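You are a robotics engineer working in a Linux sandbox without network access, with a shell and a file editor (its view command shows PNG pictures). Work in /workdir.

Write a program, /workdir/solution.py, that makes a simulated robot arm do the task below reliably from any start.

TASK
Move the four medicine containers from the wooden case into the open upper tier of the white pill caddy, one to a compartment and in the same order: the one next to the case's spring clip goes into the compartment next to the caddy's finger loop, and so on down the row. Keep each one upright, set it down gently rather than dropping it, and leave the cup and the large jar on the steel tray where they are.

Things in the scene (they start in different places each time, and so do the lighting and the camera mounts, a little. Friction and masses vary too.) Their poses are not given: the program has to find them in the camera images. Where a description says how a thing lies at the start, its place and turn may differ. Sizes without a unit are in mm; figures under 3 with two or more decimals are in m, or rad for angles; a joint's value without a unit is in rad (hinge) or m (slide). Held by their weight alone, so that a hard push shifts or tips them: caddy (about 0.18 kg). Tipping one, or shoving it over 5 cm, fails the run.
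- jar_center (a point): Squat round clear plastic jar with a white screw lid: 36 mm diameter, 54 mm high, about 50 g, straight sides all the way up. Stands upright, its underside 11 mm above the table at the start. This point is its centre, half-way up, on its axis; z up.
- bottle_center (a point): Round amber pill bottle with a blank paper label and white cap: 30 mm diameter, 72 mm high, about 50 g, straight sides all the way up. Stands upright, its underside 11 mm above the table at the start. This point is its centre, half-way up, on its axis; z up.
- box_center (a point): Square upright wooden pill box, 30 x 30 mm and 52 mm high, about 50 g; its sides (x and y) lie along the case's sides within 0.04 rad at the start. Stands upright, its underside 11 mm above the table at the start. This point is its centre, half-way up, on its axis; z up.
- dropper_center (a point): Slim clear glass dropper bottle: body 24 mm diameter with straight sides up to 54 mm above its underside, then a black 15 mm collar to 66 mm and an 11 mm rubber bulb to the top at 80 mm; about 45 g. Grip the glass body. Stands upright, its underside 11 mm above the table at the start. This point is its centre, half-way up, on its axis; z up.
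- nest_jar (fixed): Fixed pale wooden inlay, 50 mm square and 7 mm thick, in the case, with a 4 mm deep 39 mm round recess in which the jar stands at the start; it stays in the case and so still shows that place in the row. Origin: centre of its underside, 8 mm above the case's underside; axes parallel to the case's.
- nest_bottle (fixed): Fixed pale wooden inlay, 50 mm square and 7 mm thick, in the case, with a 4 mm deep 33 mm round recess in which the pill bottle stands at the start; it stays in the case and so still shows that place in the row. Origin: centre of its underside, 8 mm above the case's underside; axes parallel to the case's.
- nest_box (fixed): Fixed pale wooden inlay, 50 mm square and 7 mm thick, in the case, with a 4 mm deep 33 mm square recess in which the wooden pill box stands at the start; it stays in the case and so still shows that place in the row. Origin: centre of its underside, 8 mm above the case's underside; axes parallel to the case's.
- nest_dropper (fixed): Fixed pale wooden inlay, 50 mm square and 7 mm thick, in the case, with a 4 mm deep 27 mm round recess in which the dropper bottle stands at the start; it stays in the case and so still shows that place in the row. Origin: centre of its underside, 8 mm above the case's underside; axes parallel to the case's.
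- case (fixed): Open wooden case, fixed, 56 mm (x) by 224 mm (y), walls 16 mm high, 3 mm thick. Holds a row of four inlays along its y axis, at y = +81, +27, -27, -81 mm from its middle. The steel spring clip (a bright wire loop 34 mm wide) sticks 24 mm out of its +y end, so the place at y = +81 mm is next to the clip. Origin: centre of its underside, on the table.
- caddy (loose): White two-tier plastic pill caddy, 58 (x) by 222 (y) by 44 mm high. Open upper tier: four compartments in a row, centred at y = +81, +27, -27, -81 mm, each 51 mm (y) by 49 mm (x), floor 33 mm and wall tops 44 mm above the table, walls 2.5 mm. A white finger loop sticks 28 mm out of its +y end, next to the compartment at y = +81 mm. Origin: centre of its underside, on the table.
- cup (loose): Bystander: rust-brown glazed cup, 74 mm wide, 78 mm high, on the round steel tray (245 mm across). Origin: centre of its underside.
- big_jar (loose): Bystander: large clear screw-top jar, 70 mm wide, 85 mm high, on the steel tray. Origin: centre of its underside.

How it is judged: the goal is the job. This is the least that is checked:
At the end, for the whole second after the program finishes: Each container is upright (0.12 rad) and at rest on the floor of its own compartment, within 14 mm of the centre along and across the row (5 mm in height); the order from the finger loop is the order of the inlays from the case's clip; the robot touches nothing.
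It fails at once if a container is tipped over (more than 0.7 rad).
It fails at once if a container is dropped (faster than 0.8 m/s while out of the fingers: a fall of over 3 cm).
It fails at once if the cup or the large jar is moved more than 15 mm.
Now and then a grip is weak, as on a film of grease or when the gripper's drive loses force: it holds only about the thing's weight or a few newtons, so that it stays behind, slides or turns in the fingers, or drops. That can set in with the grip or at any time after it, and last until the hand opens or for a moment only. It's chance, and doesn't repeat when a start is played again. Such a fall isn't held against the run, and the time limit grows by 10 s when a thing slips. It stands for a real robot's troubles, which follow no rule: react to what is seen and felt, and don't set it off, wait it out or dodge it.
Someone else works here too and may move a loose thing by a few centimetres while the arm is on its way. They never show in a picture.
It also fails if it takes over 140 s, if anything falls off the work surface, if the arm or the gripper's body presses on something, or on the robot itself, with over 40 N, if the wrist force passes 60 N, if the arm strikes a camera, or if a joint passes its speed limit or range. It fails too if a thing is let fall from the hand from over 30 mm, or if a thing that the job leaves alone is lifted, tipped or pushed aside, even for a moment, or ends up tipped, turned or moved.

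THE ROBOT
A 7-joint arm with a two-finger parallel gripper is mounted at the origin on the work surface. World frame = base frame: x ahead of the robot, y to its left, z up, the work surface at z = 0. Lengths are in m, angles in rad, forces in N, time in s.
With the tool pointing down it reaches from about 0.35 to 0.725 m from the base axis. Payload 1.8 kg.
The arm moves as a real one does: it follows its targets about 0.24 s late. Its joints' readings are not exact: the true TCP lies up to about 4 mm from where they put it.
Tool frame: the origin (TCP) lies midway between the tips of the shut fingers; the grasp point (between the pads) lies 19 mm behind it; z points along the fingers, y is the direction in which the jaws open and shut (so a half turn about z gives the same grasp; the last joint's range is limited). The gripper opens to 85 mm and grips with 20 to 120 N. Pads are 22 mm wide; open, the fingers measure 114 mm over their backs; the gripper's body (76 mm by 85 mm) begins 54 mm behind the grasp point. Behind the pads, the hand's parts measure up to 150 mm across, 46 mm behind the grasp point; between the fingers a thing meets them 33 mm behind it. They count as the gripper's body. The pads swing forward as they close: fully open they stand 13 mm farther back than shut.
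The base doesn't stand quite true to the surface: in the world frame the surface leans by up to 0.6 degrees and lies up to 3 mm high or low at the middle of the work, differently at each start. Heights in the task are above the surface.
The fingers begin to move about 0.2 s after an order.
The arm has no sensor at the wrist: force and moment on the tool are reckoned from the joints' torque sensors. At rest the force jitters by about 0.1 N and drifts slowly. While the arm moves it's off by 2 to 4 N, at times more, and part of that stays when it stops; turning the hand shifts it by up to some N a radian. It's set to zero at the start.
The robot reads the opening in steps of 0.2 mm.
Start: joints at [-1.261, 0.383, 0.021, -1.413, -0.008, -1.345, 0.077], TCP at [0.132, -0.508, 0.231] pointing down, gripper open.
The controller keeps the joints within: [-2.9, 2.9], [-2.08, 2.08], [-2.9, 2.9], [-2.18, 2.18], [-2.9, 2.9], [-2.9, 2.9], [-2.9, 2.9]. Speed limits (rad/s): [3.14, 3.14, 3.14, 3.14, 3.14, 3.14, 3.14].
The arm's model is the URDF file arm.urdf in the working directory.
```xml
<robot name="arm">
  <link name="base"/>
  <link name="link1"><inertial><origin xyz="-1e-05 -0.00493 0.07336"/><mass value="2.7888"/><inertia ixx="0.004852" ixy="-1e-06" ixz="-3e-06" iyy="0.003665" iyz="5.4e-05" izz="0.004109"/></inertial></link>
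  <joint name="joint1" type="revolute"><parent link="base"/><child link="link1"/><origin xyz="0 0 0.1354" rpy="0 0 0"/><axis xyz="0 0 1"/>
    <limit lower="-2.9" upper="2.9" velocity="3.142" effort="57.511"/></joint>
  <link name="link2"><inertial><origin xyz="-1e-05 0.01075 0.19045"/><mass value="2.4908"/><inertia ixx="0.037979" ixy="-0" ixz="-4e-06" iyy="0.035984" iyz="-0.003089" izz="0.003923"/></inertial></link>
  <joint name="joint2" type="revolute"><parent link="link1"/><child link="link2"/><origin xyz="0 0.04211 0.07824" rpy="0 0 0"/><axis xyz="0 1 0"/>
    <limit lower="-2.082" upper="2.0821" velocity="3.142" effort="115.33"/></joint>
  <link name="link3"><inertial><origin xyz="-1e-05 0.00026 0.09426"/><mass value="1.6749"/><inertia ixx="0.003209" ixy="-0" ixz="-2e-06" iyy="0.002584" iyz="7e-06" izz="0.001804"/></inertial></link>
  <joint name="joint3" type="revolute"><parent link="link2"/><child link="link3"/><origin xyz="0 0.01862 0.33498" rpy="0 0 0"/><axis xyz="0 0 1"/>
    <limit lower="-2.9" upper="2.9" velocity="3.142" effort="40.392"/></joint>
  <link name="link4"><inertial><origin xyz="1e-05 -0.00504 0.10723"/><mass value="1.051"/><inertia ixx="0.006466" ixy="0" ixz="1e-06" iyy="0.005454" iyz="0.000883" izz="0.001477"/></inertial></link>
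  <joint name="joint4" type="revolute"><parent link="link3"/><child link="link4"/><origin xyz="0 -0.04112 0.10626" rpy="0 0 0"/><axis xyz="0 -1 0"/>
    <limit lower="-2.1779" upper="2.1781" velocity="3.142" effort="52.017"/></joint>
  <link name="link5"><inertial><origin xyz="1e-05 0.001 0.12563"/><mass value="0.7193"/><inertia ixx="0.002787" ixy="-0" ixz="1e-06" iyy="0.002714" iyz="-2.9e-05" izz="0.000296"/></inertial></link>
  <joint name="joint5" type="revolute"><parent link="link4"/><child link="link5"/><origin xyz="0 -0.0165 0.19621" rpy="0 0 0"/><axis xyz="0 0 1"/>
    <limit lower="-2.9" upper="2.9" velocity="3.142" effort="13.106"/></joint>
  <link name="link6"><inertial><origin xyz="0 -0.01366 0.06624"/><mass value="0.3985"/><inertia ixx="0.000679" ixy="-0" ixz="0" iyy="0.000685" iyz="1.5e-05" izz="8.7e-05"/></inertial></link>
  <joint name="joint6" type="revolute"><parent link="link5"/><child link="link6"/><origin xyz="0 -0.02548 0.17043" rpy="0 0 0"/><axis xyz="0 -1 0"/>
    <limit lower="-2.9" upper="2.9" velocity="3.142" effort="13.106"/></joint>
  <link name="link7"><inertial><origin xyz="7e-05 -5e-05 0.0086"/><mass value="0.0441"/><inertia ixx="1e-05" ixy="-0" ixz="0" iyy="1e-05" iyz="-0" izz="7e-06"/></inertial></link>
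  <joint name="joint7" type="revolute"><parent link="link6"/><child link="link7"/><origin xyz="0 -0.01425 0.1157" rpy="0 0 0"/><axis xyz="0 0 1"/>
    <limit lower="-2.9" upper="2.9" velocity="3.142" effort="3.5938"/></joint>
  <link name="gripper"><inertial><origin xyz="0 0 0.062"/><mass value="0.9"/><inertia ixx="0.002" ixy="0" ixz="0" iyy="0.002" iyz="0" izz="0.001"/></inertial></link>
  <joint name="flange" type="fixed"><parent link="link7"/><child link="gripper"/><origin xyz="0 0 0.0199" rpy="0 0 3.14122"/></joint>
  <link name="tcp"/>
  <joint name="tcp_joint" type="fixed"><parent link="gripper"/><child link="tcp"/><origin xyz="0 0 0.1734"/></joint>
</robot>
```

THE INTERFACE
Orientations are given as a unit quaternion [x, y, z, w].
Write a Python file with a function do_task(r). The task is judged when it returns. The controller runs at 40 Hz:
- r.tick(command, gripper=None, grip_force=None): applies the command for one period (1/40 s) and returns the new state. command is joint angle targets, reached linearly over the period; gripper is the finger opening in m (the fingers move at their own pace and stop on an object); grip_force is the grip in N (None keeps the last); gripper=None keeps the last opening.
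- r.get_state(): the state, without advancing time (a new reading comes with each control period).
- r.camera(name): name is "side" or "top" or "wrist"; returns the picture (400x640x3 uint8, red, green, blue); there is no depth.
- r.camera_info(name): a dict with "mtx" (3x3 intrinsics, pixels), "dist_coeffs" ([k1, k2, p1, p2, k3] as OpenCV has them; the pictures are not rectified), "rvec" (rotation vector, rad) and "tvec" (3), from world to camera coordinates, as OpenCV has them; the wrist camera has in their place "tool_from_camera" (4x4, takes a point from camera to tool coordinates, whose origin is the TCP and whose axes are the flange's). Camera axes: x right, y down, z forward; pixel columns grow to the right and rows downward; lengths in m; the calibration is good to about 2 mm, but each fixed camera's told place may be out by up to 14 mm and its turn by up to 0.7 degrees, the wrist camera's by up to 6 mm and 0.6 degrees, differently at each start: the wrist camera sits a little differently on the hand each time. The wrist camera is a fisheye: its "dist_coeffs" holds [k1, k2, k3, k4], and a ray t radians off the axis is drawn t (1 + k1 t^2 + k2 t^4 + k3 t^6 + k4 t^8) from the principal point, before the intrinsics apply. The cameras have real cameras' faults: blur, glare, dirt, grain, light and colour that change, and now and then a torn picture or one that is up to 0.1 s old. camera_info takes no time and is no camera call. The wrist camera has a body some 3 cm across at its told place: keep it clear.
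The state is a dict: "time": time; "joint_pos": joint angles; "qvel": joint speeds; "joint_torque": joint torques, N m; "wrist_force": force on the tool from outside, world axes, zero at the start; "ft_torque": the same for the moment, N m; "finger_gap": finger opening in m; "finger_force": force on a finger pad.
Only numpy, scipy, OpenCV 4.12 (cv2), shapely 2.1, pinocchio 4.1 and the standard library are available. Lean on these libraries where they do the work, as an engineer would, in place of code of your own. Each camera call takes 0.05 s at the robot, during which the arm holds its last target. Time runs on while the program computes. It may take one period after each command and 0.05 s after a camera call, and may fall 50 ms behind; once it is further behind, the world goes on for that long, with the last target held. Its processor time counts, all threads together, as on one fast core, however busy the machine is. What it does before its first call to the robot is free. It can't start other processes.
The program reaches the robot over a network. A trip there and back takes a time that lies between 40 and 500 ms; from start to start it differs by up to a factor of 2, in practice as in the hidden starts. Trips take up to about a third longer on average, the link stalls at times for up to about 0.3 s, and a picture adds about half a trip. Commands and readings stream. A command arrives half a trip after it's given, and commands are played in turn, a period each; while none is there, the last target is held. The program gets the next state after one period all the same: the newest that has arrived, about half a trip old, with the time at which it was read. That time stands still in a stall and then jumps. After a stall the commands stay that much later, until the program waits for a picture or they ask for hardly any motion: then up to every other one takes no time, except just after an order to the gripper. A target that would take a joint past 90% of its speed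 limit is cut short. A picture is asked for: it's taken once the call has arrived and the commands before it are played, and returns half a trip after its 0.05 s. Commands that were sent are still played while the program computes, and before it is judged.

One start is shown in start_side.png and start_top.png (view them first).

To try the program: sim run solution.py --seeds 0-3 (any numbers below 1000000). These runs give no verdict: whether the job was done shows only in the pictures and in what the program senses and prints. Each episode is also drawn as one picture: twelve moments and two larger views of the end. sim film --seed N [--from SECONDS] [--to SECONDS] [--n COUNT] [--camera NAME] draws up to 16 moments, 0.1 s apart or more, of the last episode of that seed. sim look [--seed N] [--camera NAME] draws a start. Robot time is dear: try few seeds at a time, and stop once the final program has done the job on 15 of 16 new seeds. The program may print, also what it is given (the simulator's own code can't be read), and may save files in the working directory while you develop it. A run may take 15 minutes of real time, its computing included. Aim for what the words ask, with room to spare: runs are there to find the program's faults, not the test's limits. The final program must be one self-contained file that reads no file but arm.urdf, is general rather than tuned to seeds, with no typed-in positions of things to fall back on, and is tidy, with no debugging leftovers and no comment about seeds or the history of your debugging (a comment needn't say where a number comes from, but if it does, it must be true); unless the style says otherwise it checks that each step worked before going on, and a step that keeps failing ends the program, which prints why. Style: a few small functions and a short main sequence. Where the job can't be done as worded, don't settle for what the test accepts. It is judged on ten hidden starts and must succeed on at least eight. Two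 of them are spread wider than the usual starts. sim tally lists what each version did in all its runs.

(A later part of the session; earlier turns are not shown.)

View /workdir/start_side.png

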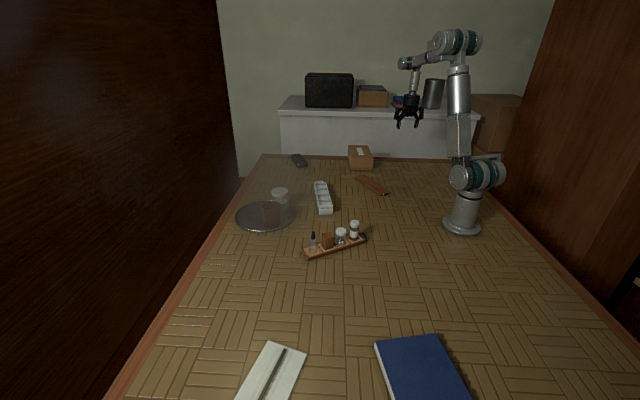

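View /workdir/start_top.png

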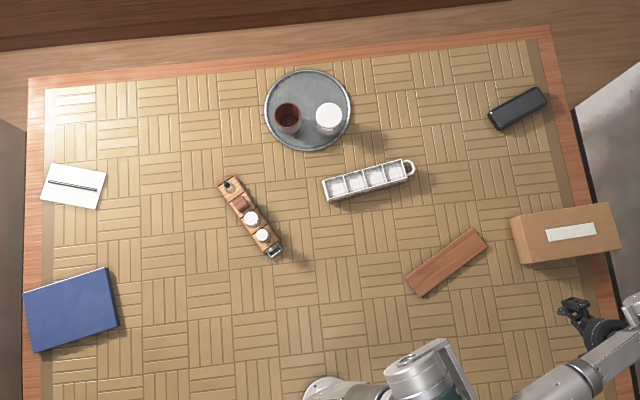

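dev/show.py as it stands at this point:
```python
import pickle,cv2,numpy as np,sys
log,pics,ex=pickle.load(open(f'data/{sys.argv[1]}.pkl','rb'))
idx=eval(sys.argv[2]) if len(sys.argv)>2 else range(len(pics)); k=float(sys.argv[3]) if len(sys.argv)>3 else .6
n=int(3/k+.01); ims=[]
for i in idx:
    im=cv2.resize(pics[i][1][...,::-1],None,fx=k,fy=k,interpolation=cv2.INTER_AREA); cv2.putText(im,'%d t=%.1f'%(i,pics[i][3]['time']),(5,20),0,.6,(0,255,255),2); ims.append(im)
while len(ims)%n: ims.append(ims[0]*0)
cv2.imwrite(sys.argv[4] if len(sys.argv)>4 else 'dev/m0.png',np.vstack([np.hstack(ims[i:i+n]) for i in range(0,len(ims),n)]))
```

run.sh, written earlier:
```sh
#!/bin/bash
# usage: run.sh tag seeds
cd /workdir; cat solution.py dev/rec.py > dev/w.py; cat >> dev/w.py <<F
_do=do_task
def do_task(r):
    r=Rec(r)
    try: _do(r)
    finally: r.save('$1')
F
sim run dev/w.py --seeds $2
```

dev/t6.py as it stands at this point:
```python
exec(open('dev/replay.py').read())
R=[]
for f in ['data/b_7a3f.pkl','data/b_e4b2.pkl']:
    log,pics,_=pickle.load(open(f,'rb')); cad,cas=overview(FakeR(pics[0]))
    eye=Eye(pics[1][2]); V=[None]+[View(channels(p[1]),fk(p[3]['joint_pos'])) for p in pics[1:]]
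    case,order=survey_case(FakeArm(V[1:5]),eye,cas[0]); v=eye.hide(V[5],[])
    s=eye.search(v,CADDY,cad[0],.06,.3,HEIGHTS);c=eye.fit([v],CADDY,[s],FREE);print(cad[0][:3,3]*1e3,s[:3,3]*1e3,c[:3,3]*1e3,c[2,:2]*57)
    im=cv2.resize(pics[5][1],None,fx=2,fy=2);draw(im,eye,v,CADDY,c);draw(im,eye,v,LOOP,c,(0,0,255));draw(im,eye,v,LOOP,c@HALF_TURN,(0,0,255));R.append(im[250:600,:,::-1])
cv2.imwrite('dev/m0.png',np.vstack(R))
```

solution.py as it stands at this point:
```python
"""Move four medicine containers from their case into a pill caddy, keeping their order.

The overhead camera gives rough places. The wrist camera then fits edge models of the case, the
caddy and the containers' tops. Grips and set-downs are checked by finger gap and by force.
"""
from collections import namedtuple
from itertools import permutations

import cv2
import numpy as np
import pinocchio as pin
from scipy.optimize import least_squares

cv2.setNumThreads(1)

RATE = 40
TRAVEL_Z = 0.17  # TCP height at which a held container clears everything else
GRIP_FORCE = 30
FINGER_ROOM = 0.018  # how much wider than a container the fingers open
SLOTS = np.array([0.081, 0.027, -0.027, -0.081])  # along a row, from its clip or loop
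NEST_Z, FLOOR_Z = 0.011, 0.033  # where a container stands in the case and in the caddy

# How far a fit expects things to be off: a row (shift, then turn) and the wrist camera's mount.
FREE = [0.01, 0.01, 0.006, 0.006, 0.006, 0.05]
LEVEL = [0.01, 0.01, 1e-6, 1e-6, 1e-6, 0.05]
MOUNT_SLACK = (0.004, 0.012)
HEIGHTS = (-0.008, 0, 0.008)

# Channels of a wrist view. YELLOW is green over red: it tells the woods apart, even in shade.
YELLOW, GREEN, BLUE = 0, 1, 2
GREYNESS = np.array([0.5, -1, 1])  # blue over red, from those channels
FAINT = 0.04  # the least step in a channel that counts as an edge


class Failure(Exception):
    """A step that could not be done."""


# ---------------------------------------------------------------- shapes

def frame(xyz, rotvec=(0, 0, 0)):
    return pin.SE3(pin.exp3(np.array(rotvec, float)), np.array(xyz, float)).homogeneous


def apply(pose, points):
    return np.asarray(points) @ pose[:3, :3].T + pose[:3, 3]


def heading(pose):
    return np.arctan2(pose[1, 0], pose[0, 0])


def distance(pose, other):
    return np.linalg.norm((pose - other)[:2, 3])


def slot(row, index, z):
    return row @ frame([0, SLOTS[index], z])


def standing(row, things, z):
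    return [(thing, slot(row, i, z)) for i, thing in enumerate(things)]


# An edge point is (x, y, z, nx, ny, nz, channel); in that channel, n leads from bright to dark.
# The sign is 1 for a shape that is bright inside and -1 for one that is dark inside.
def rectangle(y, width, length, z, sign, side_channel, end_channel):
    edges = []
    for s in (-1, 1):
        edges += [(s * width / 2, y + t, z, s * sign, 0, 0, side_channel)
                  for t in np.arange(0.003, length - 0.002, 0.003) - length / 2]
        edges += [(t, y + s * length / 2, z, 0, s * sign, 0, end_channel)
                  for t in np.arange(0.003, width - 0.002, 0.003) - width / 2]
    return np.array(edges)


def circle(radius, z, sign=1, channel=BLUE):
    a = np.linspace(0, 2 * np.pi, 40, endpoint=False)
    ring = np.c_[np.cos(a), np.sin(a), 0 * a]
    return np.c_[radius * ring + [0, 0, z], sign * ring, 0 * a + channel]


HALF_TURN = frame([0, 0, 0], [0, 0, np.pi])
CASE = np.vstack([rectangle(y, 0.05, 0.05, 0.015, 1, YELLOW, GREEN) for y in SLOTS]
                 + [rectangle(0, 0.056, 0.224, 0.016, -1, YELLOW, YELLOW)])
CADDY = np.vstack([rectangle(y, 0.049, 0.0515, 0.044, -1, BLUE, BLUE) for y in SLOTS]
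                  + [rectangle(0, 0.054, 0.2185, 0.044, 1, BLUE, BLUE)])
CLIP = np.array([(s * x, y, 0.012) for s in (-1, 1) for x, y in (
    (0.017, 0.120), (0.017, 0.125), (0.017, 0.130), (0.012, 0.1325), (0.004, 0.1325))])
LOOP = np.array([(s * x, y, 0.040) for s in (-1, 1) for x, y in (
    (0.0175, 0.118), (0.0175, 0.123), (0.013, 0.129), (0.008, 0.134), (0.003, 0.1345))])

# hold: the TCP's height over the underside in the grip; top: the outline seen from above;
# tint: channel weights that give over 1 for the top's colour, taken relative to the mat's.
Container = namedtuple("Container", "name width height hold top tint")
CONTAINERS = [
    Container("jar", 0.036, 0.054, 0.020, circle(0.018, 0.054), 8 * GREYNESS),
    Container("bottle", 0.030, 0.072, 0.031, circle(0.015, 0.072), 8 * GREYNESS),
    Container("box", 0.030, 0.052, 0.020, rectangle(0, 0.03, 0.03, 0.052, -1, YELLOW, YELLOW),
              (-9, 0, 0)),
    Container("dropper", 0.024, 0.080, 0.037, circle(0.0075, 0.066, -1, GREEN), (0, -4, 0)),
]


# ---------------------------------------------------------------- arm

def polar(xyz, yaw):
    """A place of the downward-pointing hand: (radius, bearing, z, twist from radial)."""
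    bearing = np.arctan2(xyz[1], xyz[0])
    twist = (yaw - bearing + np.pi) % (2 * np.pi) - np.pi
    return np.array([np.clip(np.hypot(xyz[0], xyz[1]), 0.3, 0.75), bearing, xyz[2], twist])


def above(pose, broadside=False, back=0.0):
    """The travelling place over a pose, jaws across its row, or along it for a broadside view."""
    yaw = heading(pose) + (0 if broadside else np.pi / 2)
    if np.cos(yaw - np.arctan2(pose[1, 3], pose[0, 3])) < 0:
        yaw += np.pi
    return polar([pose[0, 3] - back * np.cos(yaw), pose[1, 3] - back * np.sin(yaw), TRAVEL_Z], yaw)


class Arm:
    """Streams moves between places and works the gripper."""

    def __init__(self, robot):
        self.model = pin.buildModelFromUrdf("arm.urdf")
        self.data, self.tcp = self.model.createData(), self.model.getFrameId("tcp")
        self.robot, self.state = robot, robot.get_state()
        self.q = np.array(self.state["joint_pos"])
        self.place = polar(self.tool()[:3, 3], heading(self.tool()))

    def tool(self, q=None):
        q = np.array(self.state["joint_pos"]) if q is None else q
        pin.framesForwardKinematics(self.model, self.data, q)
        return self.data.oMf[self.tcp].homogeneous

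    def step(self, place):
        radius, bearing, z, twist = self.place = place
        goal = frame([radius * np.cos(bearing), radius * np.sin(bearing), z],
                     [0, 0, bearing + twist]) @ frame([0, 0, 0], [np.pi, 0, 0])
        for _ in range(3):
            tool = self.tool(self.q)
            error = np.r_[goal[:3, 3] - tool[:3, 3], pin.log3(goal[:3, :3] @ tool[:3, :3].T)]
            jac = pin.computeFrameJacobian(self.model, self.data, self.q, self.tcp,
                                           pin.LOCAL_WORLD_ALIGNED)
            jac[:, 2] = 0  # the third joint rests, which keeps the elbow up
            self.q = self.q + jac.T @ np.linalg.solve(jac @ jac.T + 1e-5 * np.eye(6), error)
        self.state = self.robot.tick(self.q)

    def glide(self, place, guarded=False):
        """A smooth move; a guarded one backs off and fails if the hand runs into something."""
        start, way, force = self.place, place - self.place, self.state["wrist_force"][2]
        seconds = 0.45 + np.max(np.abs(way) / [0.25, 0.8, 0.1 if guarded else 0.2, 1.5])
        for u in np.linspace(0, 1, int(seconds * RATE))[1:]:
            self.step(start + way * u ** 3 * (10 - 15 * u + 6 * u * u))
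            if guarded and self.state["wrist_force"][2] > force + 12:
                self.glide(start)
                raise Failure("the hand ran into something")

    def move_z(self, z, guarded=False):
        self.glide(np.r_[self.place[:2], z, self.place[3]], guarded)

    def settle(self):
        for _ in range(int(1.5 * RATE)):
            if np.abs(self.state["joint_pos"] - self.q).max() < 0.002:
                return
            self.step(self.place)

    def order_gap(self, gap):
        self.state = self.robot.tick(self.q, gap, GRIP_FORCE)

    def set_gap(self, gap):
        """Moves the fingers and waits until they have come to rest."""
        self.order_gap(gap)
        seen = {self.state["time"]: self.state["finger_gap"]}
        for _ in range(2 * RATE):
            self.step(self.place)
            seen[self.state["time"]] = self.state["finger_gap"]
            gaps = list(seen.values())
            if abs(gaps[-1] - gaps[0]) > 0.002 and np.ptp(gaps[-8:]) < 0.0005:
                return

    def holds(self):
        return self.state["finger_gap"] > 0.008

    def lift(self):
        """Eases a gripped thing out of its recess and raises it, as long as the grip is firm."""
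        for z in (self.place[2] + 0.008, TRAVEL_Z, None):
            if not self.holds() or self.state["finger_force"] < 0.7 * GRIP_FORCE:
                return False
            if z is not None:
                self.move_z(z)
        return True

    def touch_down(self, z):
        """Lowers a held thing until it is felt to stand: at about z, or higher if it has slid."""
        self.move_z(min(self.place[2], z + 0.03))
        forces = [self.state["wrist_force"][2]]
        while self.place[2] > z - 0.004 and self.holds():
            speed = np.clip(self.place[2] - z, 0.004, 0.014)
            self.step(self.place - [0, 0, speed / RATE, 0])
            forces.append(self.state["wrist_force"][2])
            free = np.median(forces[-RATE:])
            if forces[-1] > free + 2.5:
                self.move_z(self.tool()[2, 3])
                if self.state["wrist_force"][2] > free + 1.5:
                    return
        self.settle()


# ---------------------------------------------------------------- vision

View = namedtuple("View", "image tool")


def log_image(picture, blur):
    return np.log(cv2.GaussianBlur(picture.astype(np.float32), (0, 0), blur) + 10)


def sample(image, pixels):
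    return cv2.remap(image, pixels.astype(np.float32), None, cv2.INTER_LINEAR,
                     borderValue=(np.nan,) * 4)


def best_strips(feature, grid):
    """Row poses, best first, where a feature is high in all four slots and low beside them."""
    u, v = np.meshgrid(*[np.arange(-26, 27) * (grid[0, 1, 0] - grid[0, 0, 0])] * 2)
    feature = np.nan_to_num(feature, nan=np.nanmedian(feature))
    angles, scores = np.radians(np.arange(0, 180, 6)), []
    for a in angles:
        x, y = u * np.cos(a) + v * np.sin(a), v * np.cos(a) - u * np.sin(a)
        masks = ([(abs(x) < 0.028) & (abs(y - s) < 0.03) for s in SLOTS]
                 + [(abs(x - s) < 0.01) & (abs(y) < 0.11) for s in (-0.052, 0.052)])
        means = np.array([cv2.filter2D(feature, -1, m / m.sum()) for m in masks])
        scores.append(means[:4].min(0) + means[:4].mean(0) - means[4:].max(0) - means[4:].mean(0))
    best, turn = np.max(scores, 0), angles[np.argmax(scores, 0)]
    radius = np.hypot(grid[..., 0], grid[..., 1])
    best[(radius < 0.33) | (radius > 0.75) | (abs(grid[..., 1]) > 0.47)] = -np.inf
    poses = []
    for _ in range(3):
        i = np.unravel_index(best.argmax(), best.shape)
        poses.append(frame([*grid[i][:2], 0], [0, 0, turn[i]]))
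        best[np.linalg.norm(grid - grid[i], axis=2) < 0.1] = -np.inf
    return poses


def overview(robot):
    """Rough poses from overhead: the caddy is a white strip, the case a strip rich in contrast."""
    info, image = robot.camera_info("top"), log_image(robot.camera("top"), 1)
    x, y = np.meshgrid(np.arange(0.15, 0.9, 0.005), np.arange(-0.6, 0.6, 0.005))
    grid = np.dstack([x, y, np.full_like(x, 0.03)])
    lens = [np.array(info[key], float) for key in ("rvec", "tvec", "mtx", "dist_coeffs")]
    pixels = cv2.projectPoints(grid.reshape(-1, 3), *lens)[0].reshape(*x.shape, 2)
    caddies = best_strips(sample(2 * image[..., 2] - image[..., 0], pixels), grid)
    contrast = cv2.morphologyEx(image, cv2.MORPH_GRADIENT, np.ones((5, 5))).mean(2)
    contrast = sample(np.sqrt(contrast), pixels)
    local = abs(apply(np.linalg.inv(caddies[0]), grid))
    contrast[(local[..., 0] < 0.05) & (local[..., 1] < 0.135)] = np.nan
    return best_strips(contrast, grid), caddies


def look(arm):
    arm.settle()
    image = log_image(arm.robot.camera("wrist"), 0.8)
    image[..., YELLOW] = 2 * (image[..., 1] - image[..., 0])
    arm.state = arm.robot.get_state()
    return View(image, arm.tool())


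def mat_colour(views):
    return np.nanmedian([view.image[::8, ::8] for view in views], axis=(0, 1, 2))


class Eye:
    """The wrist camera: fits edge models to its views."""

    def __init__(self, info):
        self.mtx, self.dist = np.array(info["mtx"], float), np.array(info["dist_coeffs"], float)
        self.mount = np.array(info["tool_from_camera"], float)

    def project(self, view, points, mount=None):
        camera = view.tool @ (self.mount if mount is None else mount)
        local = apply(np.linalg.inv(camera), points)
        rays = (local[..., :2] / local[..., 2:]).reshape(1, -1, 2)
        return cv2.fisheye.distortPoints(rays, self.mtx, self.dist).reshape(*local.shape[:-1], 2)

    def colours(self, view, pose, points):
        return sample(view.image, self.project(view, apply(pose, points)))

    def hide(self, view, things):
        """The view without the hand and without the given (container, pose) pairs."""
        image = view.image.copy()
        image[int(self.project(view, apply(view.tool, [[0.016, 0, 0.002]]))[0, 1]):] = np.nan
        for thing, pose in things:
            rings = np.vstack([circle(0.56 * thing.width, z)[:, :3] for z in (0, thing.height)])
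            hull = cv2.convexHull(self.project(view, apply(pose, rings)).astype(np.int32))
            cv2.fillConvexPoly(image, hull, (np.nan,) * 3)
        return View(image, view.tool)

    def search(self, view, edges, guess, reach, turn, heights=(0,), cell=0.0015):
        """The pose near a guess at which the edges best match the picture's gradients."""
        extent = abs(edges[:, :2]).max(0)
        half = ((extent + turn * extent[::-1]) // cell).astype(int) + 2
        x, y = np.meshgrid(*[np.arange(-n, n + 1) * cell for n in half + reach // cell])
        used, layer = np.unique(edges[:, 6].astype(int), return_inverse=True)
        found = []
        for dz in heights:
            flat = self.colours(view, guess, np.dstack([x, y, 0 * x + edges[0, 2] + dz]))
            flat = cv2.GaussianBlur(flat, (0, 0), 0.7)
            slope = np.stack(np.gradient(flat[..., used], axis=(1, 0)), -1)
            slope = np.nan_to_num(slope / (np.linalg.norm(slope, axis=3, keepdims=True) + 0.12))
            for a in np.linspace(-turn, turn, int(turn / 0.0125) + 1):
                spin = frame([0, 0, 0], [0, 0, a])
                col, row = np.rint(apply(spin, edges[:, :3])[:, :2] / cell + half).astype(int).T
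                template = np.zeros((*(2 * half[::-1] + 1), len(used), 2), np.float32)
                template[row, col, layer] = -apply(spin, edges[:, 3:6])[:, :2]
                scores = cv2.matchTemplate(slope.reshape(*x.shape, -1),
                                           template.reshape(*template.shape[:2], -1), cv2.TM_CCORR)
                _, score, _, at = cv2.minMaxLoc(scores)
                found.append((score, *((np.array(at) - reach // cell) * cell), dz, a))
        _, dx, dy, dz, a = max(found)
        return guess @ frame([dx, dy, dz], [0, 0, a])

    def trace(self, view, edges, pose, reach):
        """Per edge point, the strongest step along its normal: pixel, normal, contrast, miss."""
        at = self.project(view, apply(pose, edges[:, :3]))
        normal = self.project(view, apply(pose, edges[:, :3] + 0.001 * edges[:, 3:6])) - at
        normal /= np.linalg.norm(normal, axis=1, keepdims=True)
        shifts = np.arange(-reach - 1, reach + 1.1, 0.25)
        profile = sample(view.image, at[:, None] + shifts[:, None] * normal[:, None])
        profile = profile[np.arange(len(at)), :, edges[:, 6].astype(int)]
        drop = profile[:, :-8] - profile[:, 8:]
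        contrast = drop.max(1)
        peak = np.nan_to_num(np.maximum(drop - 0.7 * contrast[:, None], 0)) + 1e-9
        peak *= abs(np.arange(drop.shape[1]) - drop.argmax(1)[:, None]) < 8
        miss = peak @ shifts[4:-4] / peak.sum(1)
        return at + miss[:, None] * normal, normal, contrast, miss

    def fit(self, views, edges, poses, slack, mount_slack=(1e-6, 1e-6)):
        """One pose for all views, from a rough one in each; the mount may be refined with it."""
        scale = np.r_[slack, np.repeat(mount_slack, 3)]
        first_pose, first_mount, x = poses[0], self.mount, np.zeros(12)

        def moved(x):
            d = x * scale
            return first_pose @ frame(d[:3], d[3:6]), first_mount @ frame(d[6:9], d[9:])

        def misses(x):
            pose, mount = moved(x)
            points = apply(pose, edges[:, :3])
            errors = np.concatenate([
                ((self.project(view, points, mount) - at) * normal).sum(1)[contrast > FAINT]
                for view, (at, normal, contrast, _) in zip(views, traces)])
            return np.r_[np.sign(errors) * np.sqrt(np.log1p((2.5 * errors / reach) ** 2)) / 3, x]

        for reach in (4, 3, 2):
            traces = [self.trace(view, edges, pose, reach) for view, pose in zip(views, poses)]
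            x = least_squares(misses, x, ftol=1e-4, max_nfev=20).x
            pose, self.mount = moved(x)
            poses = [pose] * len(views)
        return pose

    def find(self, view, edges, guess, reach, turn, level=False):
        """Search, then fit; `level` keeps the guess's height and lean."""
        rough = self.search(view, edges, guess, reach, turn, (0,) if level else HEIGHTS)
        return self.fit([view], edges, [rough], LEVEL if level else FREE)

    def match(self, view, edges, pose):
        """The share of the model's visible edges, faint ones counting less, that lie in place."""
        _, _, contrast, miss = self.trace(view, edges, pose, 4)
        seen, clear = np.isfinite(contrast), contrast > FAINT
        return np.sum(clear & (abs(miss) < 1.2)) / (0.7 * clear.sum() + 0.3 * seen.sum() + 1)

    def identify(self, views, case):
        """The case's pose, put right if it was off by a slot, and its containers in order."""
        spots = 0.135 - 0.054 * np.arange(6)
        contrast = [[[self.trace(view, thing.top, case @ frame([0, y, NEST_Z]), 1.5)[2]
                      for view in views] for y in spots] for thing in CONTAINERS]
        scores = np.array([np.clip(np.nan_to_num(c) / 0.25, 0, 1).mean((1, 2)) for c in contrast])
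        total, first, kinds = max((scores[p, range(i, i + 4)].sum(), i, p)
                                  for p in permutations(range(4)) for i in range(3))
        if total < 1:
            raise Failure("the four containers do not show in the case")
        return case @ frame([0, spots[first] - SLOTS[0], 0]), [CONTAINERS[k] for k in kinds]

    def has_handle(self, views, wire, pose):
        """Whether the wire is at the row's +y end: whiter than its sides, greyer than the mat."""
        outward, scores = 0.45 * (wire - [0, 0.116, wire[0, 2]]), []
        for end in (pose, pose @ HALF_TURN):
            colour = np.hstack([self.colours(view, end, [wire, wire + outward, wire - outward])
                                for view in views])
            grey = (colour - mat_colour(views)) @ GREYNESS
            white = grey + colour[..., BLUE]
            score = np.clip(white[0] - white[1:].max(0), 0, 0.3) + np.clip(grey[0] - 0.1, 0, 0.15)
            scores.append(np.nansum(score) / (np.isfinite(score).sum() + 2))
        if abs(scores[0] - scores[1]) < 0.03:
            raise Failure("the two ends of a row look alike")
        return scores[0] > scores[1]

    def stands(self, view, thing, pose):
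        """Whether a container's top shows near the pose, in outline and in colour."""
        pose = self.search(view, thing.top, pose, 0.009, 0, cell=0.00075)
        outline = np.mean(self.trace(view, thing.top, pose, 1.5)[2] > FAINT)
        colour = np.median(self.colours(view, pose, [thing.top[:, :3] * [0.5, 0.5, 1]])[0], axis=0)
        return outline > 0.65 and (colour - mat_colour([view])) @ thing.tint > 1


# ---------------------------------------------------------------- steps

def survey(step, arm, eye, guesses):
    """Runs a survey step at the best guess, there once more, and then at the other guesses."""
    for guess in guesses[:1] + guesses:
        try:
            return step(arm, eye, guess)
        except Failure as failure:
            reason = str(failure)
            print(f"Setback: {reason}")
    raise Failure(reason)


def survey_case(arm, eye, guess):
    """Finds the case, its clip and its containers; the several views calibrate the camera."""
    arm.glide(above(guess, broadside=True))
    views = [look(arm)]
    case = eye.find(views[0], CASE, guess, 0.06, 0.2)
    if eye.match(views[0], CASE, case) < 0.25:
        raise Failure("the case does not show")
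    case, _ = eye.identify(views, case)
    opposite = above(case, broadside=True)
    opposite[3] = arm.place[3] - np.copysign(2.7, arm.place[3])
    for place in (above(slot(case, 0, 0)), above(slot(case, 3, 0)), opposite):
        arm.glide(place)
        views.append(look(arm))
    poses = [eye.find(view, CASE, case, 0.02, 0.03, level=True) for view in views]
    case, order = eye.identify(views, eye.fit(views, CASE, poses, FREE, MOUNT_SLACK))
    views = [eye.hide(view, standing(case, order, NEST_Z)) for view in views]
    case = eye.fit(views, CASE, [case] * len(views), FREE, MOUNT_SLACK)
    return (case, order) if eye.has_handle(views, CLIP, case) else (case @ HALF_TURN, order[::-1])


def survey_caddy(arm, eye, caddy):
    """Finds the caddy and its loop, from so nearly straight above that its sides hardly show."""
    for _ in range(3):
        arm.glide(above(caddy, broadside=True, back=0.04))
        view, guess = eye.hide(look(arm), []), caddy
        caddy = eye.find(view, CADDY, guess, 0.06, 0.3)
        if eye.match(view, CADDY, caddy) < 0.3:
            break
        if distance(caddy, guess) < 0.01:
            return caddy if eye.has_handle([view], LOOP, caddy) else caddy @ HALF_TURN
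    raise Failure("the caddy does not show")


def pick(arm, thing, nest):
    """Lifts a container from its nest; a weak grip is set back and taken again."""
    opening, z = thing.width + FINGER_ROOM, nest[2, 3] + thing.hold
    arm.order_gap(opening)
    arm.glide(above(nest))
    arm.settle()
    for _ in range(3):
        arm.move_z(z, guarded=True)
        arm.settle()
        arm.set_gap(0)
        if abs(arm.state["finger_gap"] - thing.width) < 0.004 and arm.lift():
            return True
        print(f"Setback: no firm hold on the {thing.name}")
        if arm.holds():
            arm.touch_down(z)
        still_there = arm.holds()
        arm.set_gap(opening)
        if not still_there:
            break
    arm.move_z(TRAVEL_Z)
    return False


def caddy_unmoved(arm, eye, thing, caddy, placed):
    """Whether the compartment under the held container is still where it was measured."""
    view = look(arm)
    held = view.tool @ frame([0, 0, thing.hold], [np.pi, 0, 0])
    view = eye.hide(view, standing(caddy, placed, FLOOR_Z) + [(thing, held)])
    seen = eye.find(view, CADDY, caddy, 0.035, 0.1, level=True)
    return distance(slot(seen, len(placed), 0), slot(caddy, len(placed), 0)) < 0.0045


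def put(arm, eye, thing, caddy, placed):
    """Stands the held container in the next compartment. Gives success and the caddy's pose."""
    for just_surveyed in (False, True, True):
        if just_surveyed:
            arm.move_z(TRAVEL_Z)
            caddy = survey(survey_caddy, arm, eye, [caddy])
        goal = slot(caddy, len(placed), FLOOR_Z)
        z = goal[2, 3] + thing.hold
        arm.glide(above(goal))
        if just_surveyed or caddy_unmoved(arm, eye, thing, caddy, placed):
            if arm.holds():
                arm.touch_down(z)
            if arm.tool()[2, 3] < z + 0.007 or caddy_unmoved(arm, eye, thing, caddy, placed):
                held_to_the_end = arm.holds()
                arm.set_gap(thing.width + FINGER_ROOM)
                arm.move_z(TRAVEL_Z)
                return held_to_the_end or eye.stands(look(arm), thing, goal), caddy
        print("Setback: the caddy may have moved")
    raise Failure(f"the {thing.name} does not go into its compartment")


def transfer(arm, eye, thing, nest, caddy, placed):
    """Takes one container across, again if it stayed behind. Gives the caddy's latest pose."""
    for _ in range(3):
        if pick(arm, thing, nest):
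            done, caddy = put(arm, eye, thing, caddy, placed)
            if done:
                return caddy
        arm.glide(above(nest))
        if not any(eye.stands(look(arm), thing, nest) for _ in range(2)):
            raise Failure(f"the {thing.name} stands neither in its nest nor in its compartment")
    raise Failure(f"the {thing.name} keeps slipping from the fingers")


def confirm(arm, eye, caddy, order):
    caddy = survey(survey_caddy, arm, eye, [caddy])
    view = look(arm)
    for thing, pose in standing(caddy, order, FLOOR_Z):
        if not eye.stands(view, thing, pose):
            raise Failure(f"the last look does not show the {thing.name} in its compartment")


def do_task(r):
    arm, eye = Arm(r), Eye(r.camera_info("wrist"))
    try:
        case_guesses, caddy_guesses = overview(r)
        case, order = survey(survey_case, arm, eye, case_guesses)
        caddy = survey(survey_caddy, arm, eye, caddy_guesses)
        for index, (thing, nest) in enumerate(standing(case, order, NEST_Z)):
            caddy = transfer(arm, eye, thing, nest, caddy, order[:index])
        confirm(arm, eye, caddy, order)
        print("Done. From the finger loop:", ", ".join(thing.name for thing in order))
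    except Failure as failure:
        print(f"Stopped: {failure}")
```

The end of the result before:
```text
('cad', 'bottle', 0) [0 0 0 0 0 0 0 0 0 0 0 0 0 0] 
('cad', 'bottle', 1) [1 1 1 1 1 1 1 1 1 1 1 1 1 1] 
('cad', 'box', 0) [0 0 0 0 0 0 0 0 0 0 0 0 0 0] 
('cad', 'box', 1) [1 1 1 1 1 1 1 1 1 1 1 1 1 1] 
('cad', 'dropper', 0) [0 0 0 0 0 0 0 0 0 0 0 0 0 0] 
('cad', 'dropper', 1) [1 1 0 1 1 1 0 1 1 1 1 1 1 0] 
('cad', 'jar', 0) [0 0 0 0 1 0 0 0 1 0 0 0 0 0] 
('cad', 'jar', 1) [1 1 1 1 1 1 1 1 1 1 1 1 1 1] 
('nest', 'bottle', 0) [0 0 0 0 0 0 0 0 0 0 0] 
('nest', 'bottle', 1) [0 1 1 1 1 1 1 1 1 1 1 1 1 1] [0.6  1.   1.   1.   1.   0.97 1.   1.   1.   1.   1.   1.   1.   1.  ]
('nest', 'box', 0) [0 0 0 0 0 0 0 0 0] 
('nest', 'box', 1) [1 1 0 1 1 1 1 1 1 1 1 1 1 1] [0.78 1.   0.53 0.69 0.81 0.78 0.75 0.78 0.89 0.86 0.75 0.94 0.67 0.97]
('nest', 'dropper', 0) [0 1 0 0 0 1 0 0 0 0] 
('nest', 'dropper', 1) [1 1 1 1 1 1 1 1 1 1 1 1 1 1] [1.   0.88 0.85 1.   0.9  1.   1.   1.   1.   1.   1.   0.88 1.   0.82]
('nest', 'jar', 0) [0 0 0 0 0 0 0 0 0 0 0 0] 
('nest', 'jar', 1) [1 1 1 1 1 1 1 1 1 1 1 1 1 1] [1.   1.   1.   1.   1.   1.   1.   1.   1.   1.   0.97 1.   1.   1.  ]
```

```bash
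cd /workdir; python3 - <<'E'
s=open('solution.py').read()
s=s.replace("(0, -4, 0)","(0, -7, 0)")
s=s.replace('''    def stands(self, view, thing, pose):
        """Whether a container's top shows near the pose, in outline and in colour."""''','''    def stands(self, view, thing, pose, least_outline=0.65):
        """Whether a container's top shows near the pose, in outline and in colour."""''').replace("outline > 0.65 and","outline > least_outline and")
s=s.replace("eye.stands(look(arm), thing, nest) for","eye.stands(look(arm), thing, nest, least_outline=0.4) for")
s=s.replace('''        while self.place[2] > z - 0.004 and self.holds():
''','''        while self.place[2] > z - 0.004 and self.holds() and len(forces) < 8 * RATE:
''')
open('solution.py','w').write(s)
E
cat >> dev/rec.py <<'E'
    def summary(s):
        # releases: height above lowest command, gap, force; weak spells
        ev=[];t0=None;lo=99;tl=None
        for k,(q,g,st) in enumerate(s.log):
            if g==0: t0=st['time'];lo=99;tl=None;on=False
            elif t0 is not None:
                if st['finger_force']>26: on=True
                if on and st['finger_force']<26 and tl is None: tl=st['time']-t0;lo=s.log[min(k+6,len(s.log)-1)][2]['finger_force']
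                if g is not None:
                    ev.append('[%.0f-%.0fs gap%.0f dF%.1f%s]'%(t0,st['time'],st['finger_gap']*1e3,st['wrist_force'][2]-s.log[k-45][2]['wrist_force'][2],'' if tl is None else ' WEAK +%.1fs %.0fN'%(tl,lo)));t0=None
        print(*ev)
E
sed -i "s/r.weak()/r.summary()/" dev/run.sh; dev/run.sh c 0,8,12,13,23,65 | grep -v -e printed
```

```text
seed 0: ran (89.48 s, 2.38 s of it while the program computed)
  peaks (forces smoothed over 0.04 s; joint_speed as a share of its limit): {'wrist_N': 11.47, 'joint_speed': 0.79}
    Setback: the caddy may have moved
    Setback: the caddy may have moved
    Setback: the caddy does not show
    Done. From the finger loop: jar, box, bottle, dropper
    [20-34s gap35 dF11.5] [40-54s gap30 dF10.1] [59-68s gap29 dF7.5] [74-83s gap22 dF9.0]
    saved c 1067
seed 8: ran (77.59 s, 2.06 s of it while the program computed)
  peaks (forces smoothed over 0.04 s; joint_speed as a share of its limit): {'wrist_N': 7.53, 'joint_speed': 0.63}; upsets: ['caddy was moved 16 mm at 12.4 s']
    Done. From the finger loop: jar, bottle, box, dropper
    [19-28s gap35 dF7.0] [33-42s gap29 dF7.2] [48-57s gap30 dF7.9] [63-72s gap22 dF7.4]
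    saved c 7a3f
seed 12: ran (79.17 s, 2.02 s of it while the program computed)
  peaks (forces smoothed over 0.04 s; joint_speed as a share of its limit): {'wrist_N': 9.04, 'joint_speed': 0.61}
    Done. From the finger loop: jar, bottle, box, dropper
    [19-27s gap35 dF8.8 WEAK +1.8s 34N] [33-42s gap29 dF9.0] [48-58s gap29 dF8.3] [64-74s gap22 dF9.1]
    saved c 65ad
seed 13: ran (81.76 s, 1.86 s of it while the program computed)
  peaks (forces smoothed over 0.04 s; joint_speed as a share of its limit): {'wrist_N': 7.49, 'joint_speed': 0.66}; upsets: ['caddy was moved 32 mm at 11.1 s']
    Setback: no firm hold on the jar
    Done. From the finger loop: jar, bottle, box, dropper
    [18-22s gap35 dF1.5 WEAK +0.7s 14N] [23-32s gap35 dF8.0] [38-47s gap29 dF8.1] [53-62s gap29 dF8.0] [67-76s gap22 dF7.7]
    saved c e4b2
seed 23: ran (75.74 s, 1.67 s of it while the program computed)
  peaks (forces smoothed over 0.04 s; joint_speed as a share of its limit): {'wrist_N': 6.64, 'joint_speed': 0.77}; upsets: ['caddy was moved 27 mm at 2.3 s']
    Done. From the finger loop: dropper, box, jar, bottle
    [20-28s gap22 dF5.9] [33-42s gap29 dF7.0] [48-56s gap35 dF7.0] [62-70s gap29 dF3.0 WEAK +1.0s 25N]
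    saved c 9fa1
seed 65: ran (77.01 s, 2.05 s of it while the program computed)
  peaks (forces smoothed over 0.04 s; joint_speed as a share of its limit): {'wrist_N': 8.69, 'joint_speed': 0.62}; upsets: ['caddy was moved 23 mm at 11.6 s']
    Done. From the finger loop: bottle, jar, box, dropper
    [18-27s gap29 dF8.9] [33-42s gap35 dF8.3] [48-57s gap29 dF9.1] [62-71s gap22 dF8.3]
    saved c 63fa
seed 0 drawn, picture: /workdir/pics/film_33_0.png
seed 8 drawn, picture: /workdir/pics/film_33_8.png
seed 12 drawn, picture: /workdir/pics/film_33_12.png
seed 13 drawn, picture: /workdir/pics/film_33_13.png
seed 23 drawn, picture: /workdir/pics/film_33_23.png
seed 65 drawn, picture: /workdir/pics/film_33_65.png
6 run
```

View /workdir/pics/film_33_23.png

```bash
cd /workdir; python3 dev/show.py c_1067 'range(5,len(pics))' .6
```

View /workdir/dev/m0.png

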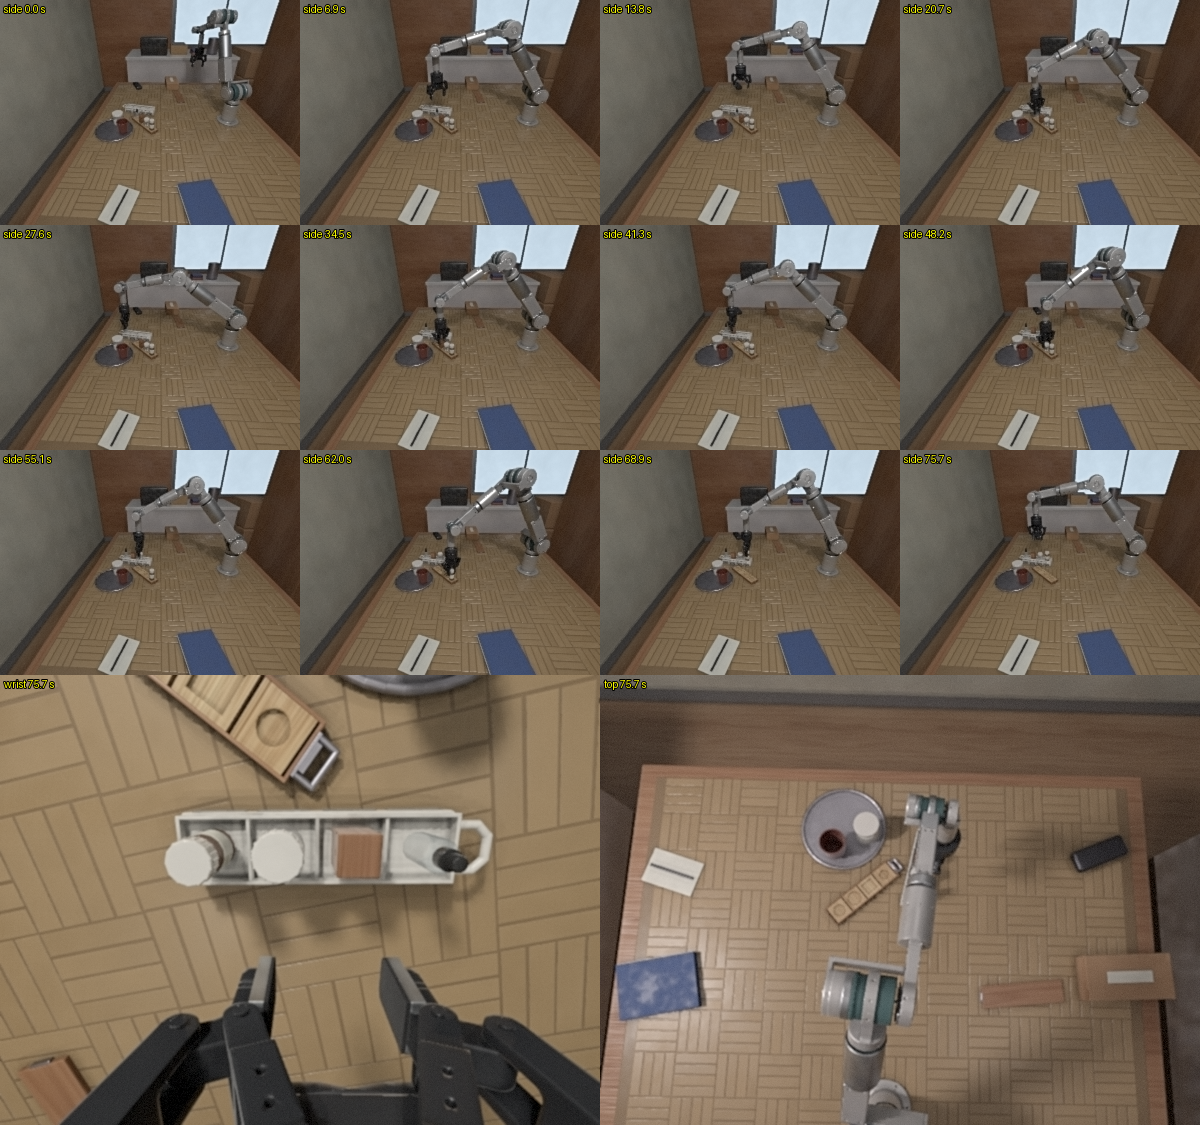

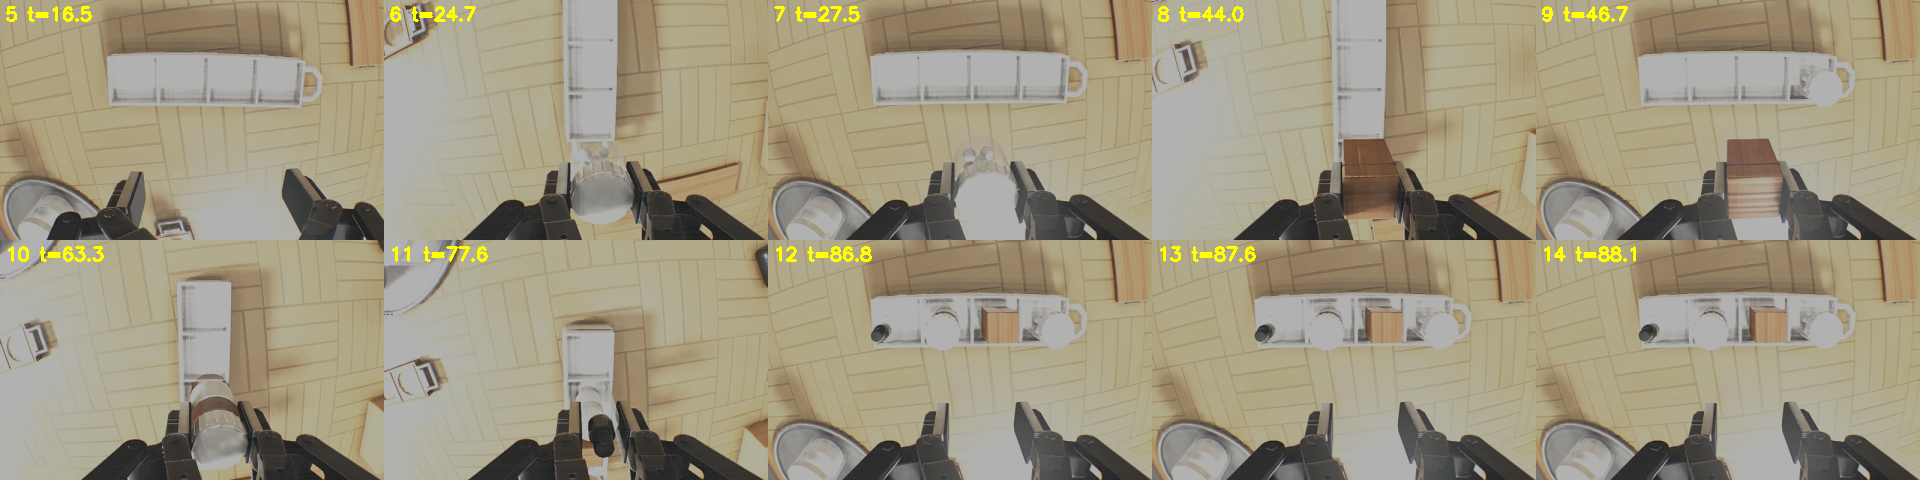

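```bash
cd /workdir; cat > dev/t6.py <<'E'
exec(open('dev/replay.py').read())
R=[]
log,pics,_=pickle.load(open('data/c_1067.pkl','rb')); cas,cad=overview(FakeR(pics[0]))
eye=Eye(pics[1][2]); V=[None]+[View(channels(p[1]),fk(p[3]['joint_pos'])) for p in pics[1:]]
class FA(FakeArm): place=np.ones(4)
case,order=survey_case(FA(V[1:5]),eye,cas[0]);print(case[:3,3]*1e3,[eye.match(v,CASE,case) for v in V[1:5]]); c=cad[0]
for i in (5,6,7,8,9,10,11,12):
    v=eye.hide(V[i],[]);br=i in(5,7,9,12)
    s=eye.find(v,CADDY,c,*((.06,.3) if br else (.035,.1,True)))
    if br:c=s
    print(i,s[:3,3]*1e3,heading(s)*57,'%.2f'%eye.match(v,CADDY,s))
    im=cv2.resize(cv2.convertScaleAbs(pics[i][1],alpha=2,beta=-110),None,fx=2,fy=2);draw(im,eye,v,CADDY,s);R.append(im[120:420,300:1100,::-1] if br else im[:600,500:900,::-1])
cv2.imwrite('dev/m0.png',np.vstack([np.hstack([R[0],R[2]]),np.hstack([R[4],R[7]]),np.hstack([R[1],R[3],R[5],R[6]])]))
E
python3 dev/t6.py
```

View /workdir/dev/m0.png

```text
[572.97  91.49   7.79] [np.float64(0.6394518983728233), np.float64(0.6036671368124118), np.float64(0.4876055570689185), np.float64(0.6246466930469192)]
5 [ 510.42 -246.76    5.24] 82.33391746200932 0.35
6 [ 507.56 -250.67    5.24] 82.14010158769273 0.54
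7 [ 510.26 -247.35    5.53] 82.2769815626397 0.33
8 [ 507.28 -251.35    5.51] 82.02867037784372 0.53
9 [ 510.24 -249.57    4.94] 82.08496000085012 0.55
10 [ 507.6  -251.1     4.93] 82.05728612270283 0.55
11 [ 509.72 -249.63    4.94] 81.91773260724996 0.41
12 [ 510.29 -248.08    5.31] 80.99181708778394 0.27
```

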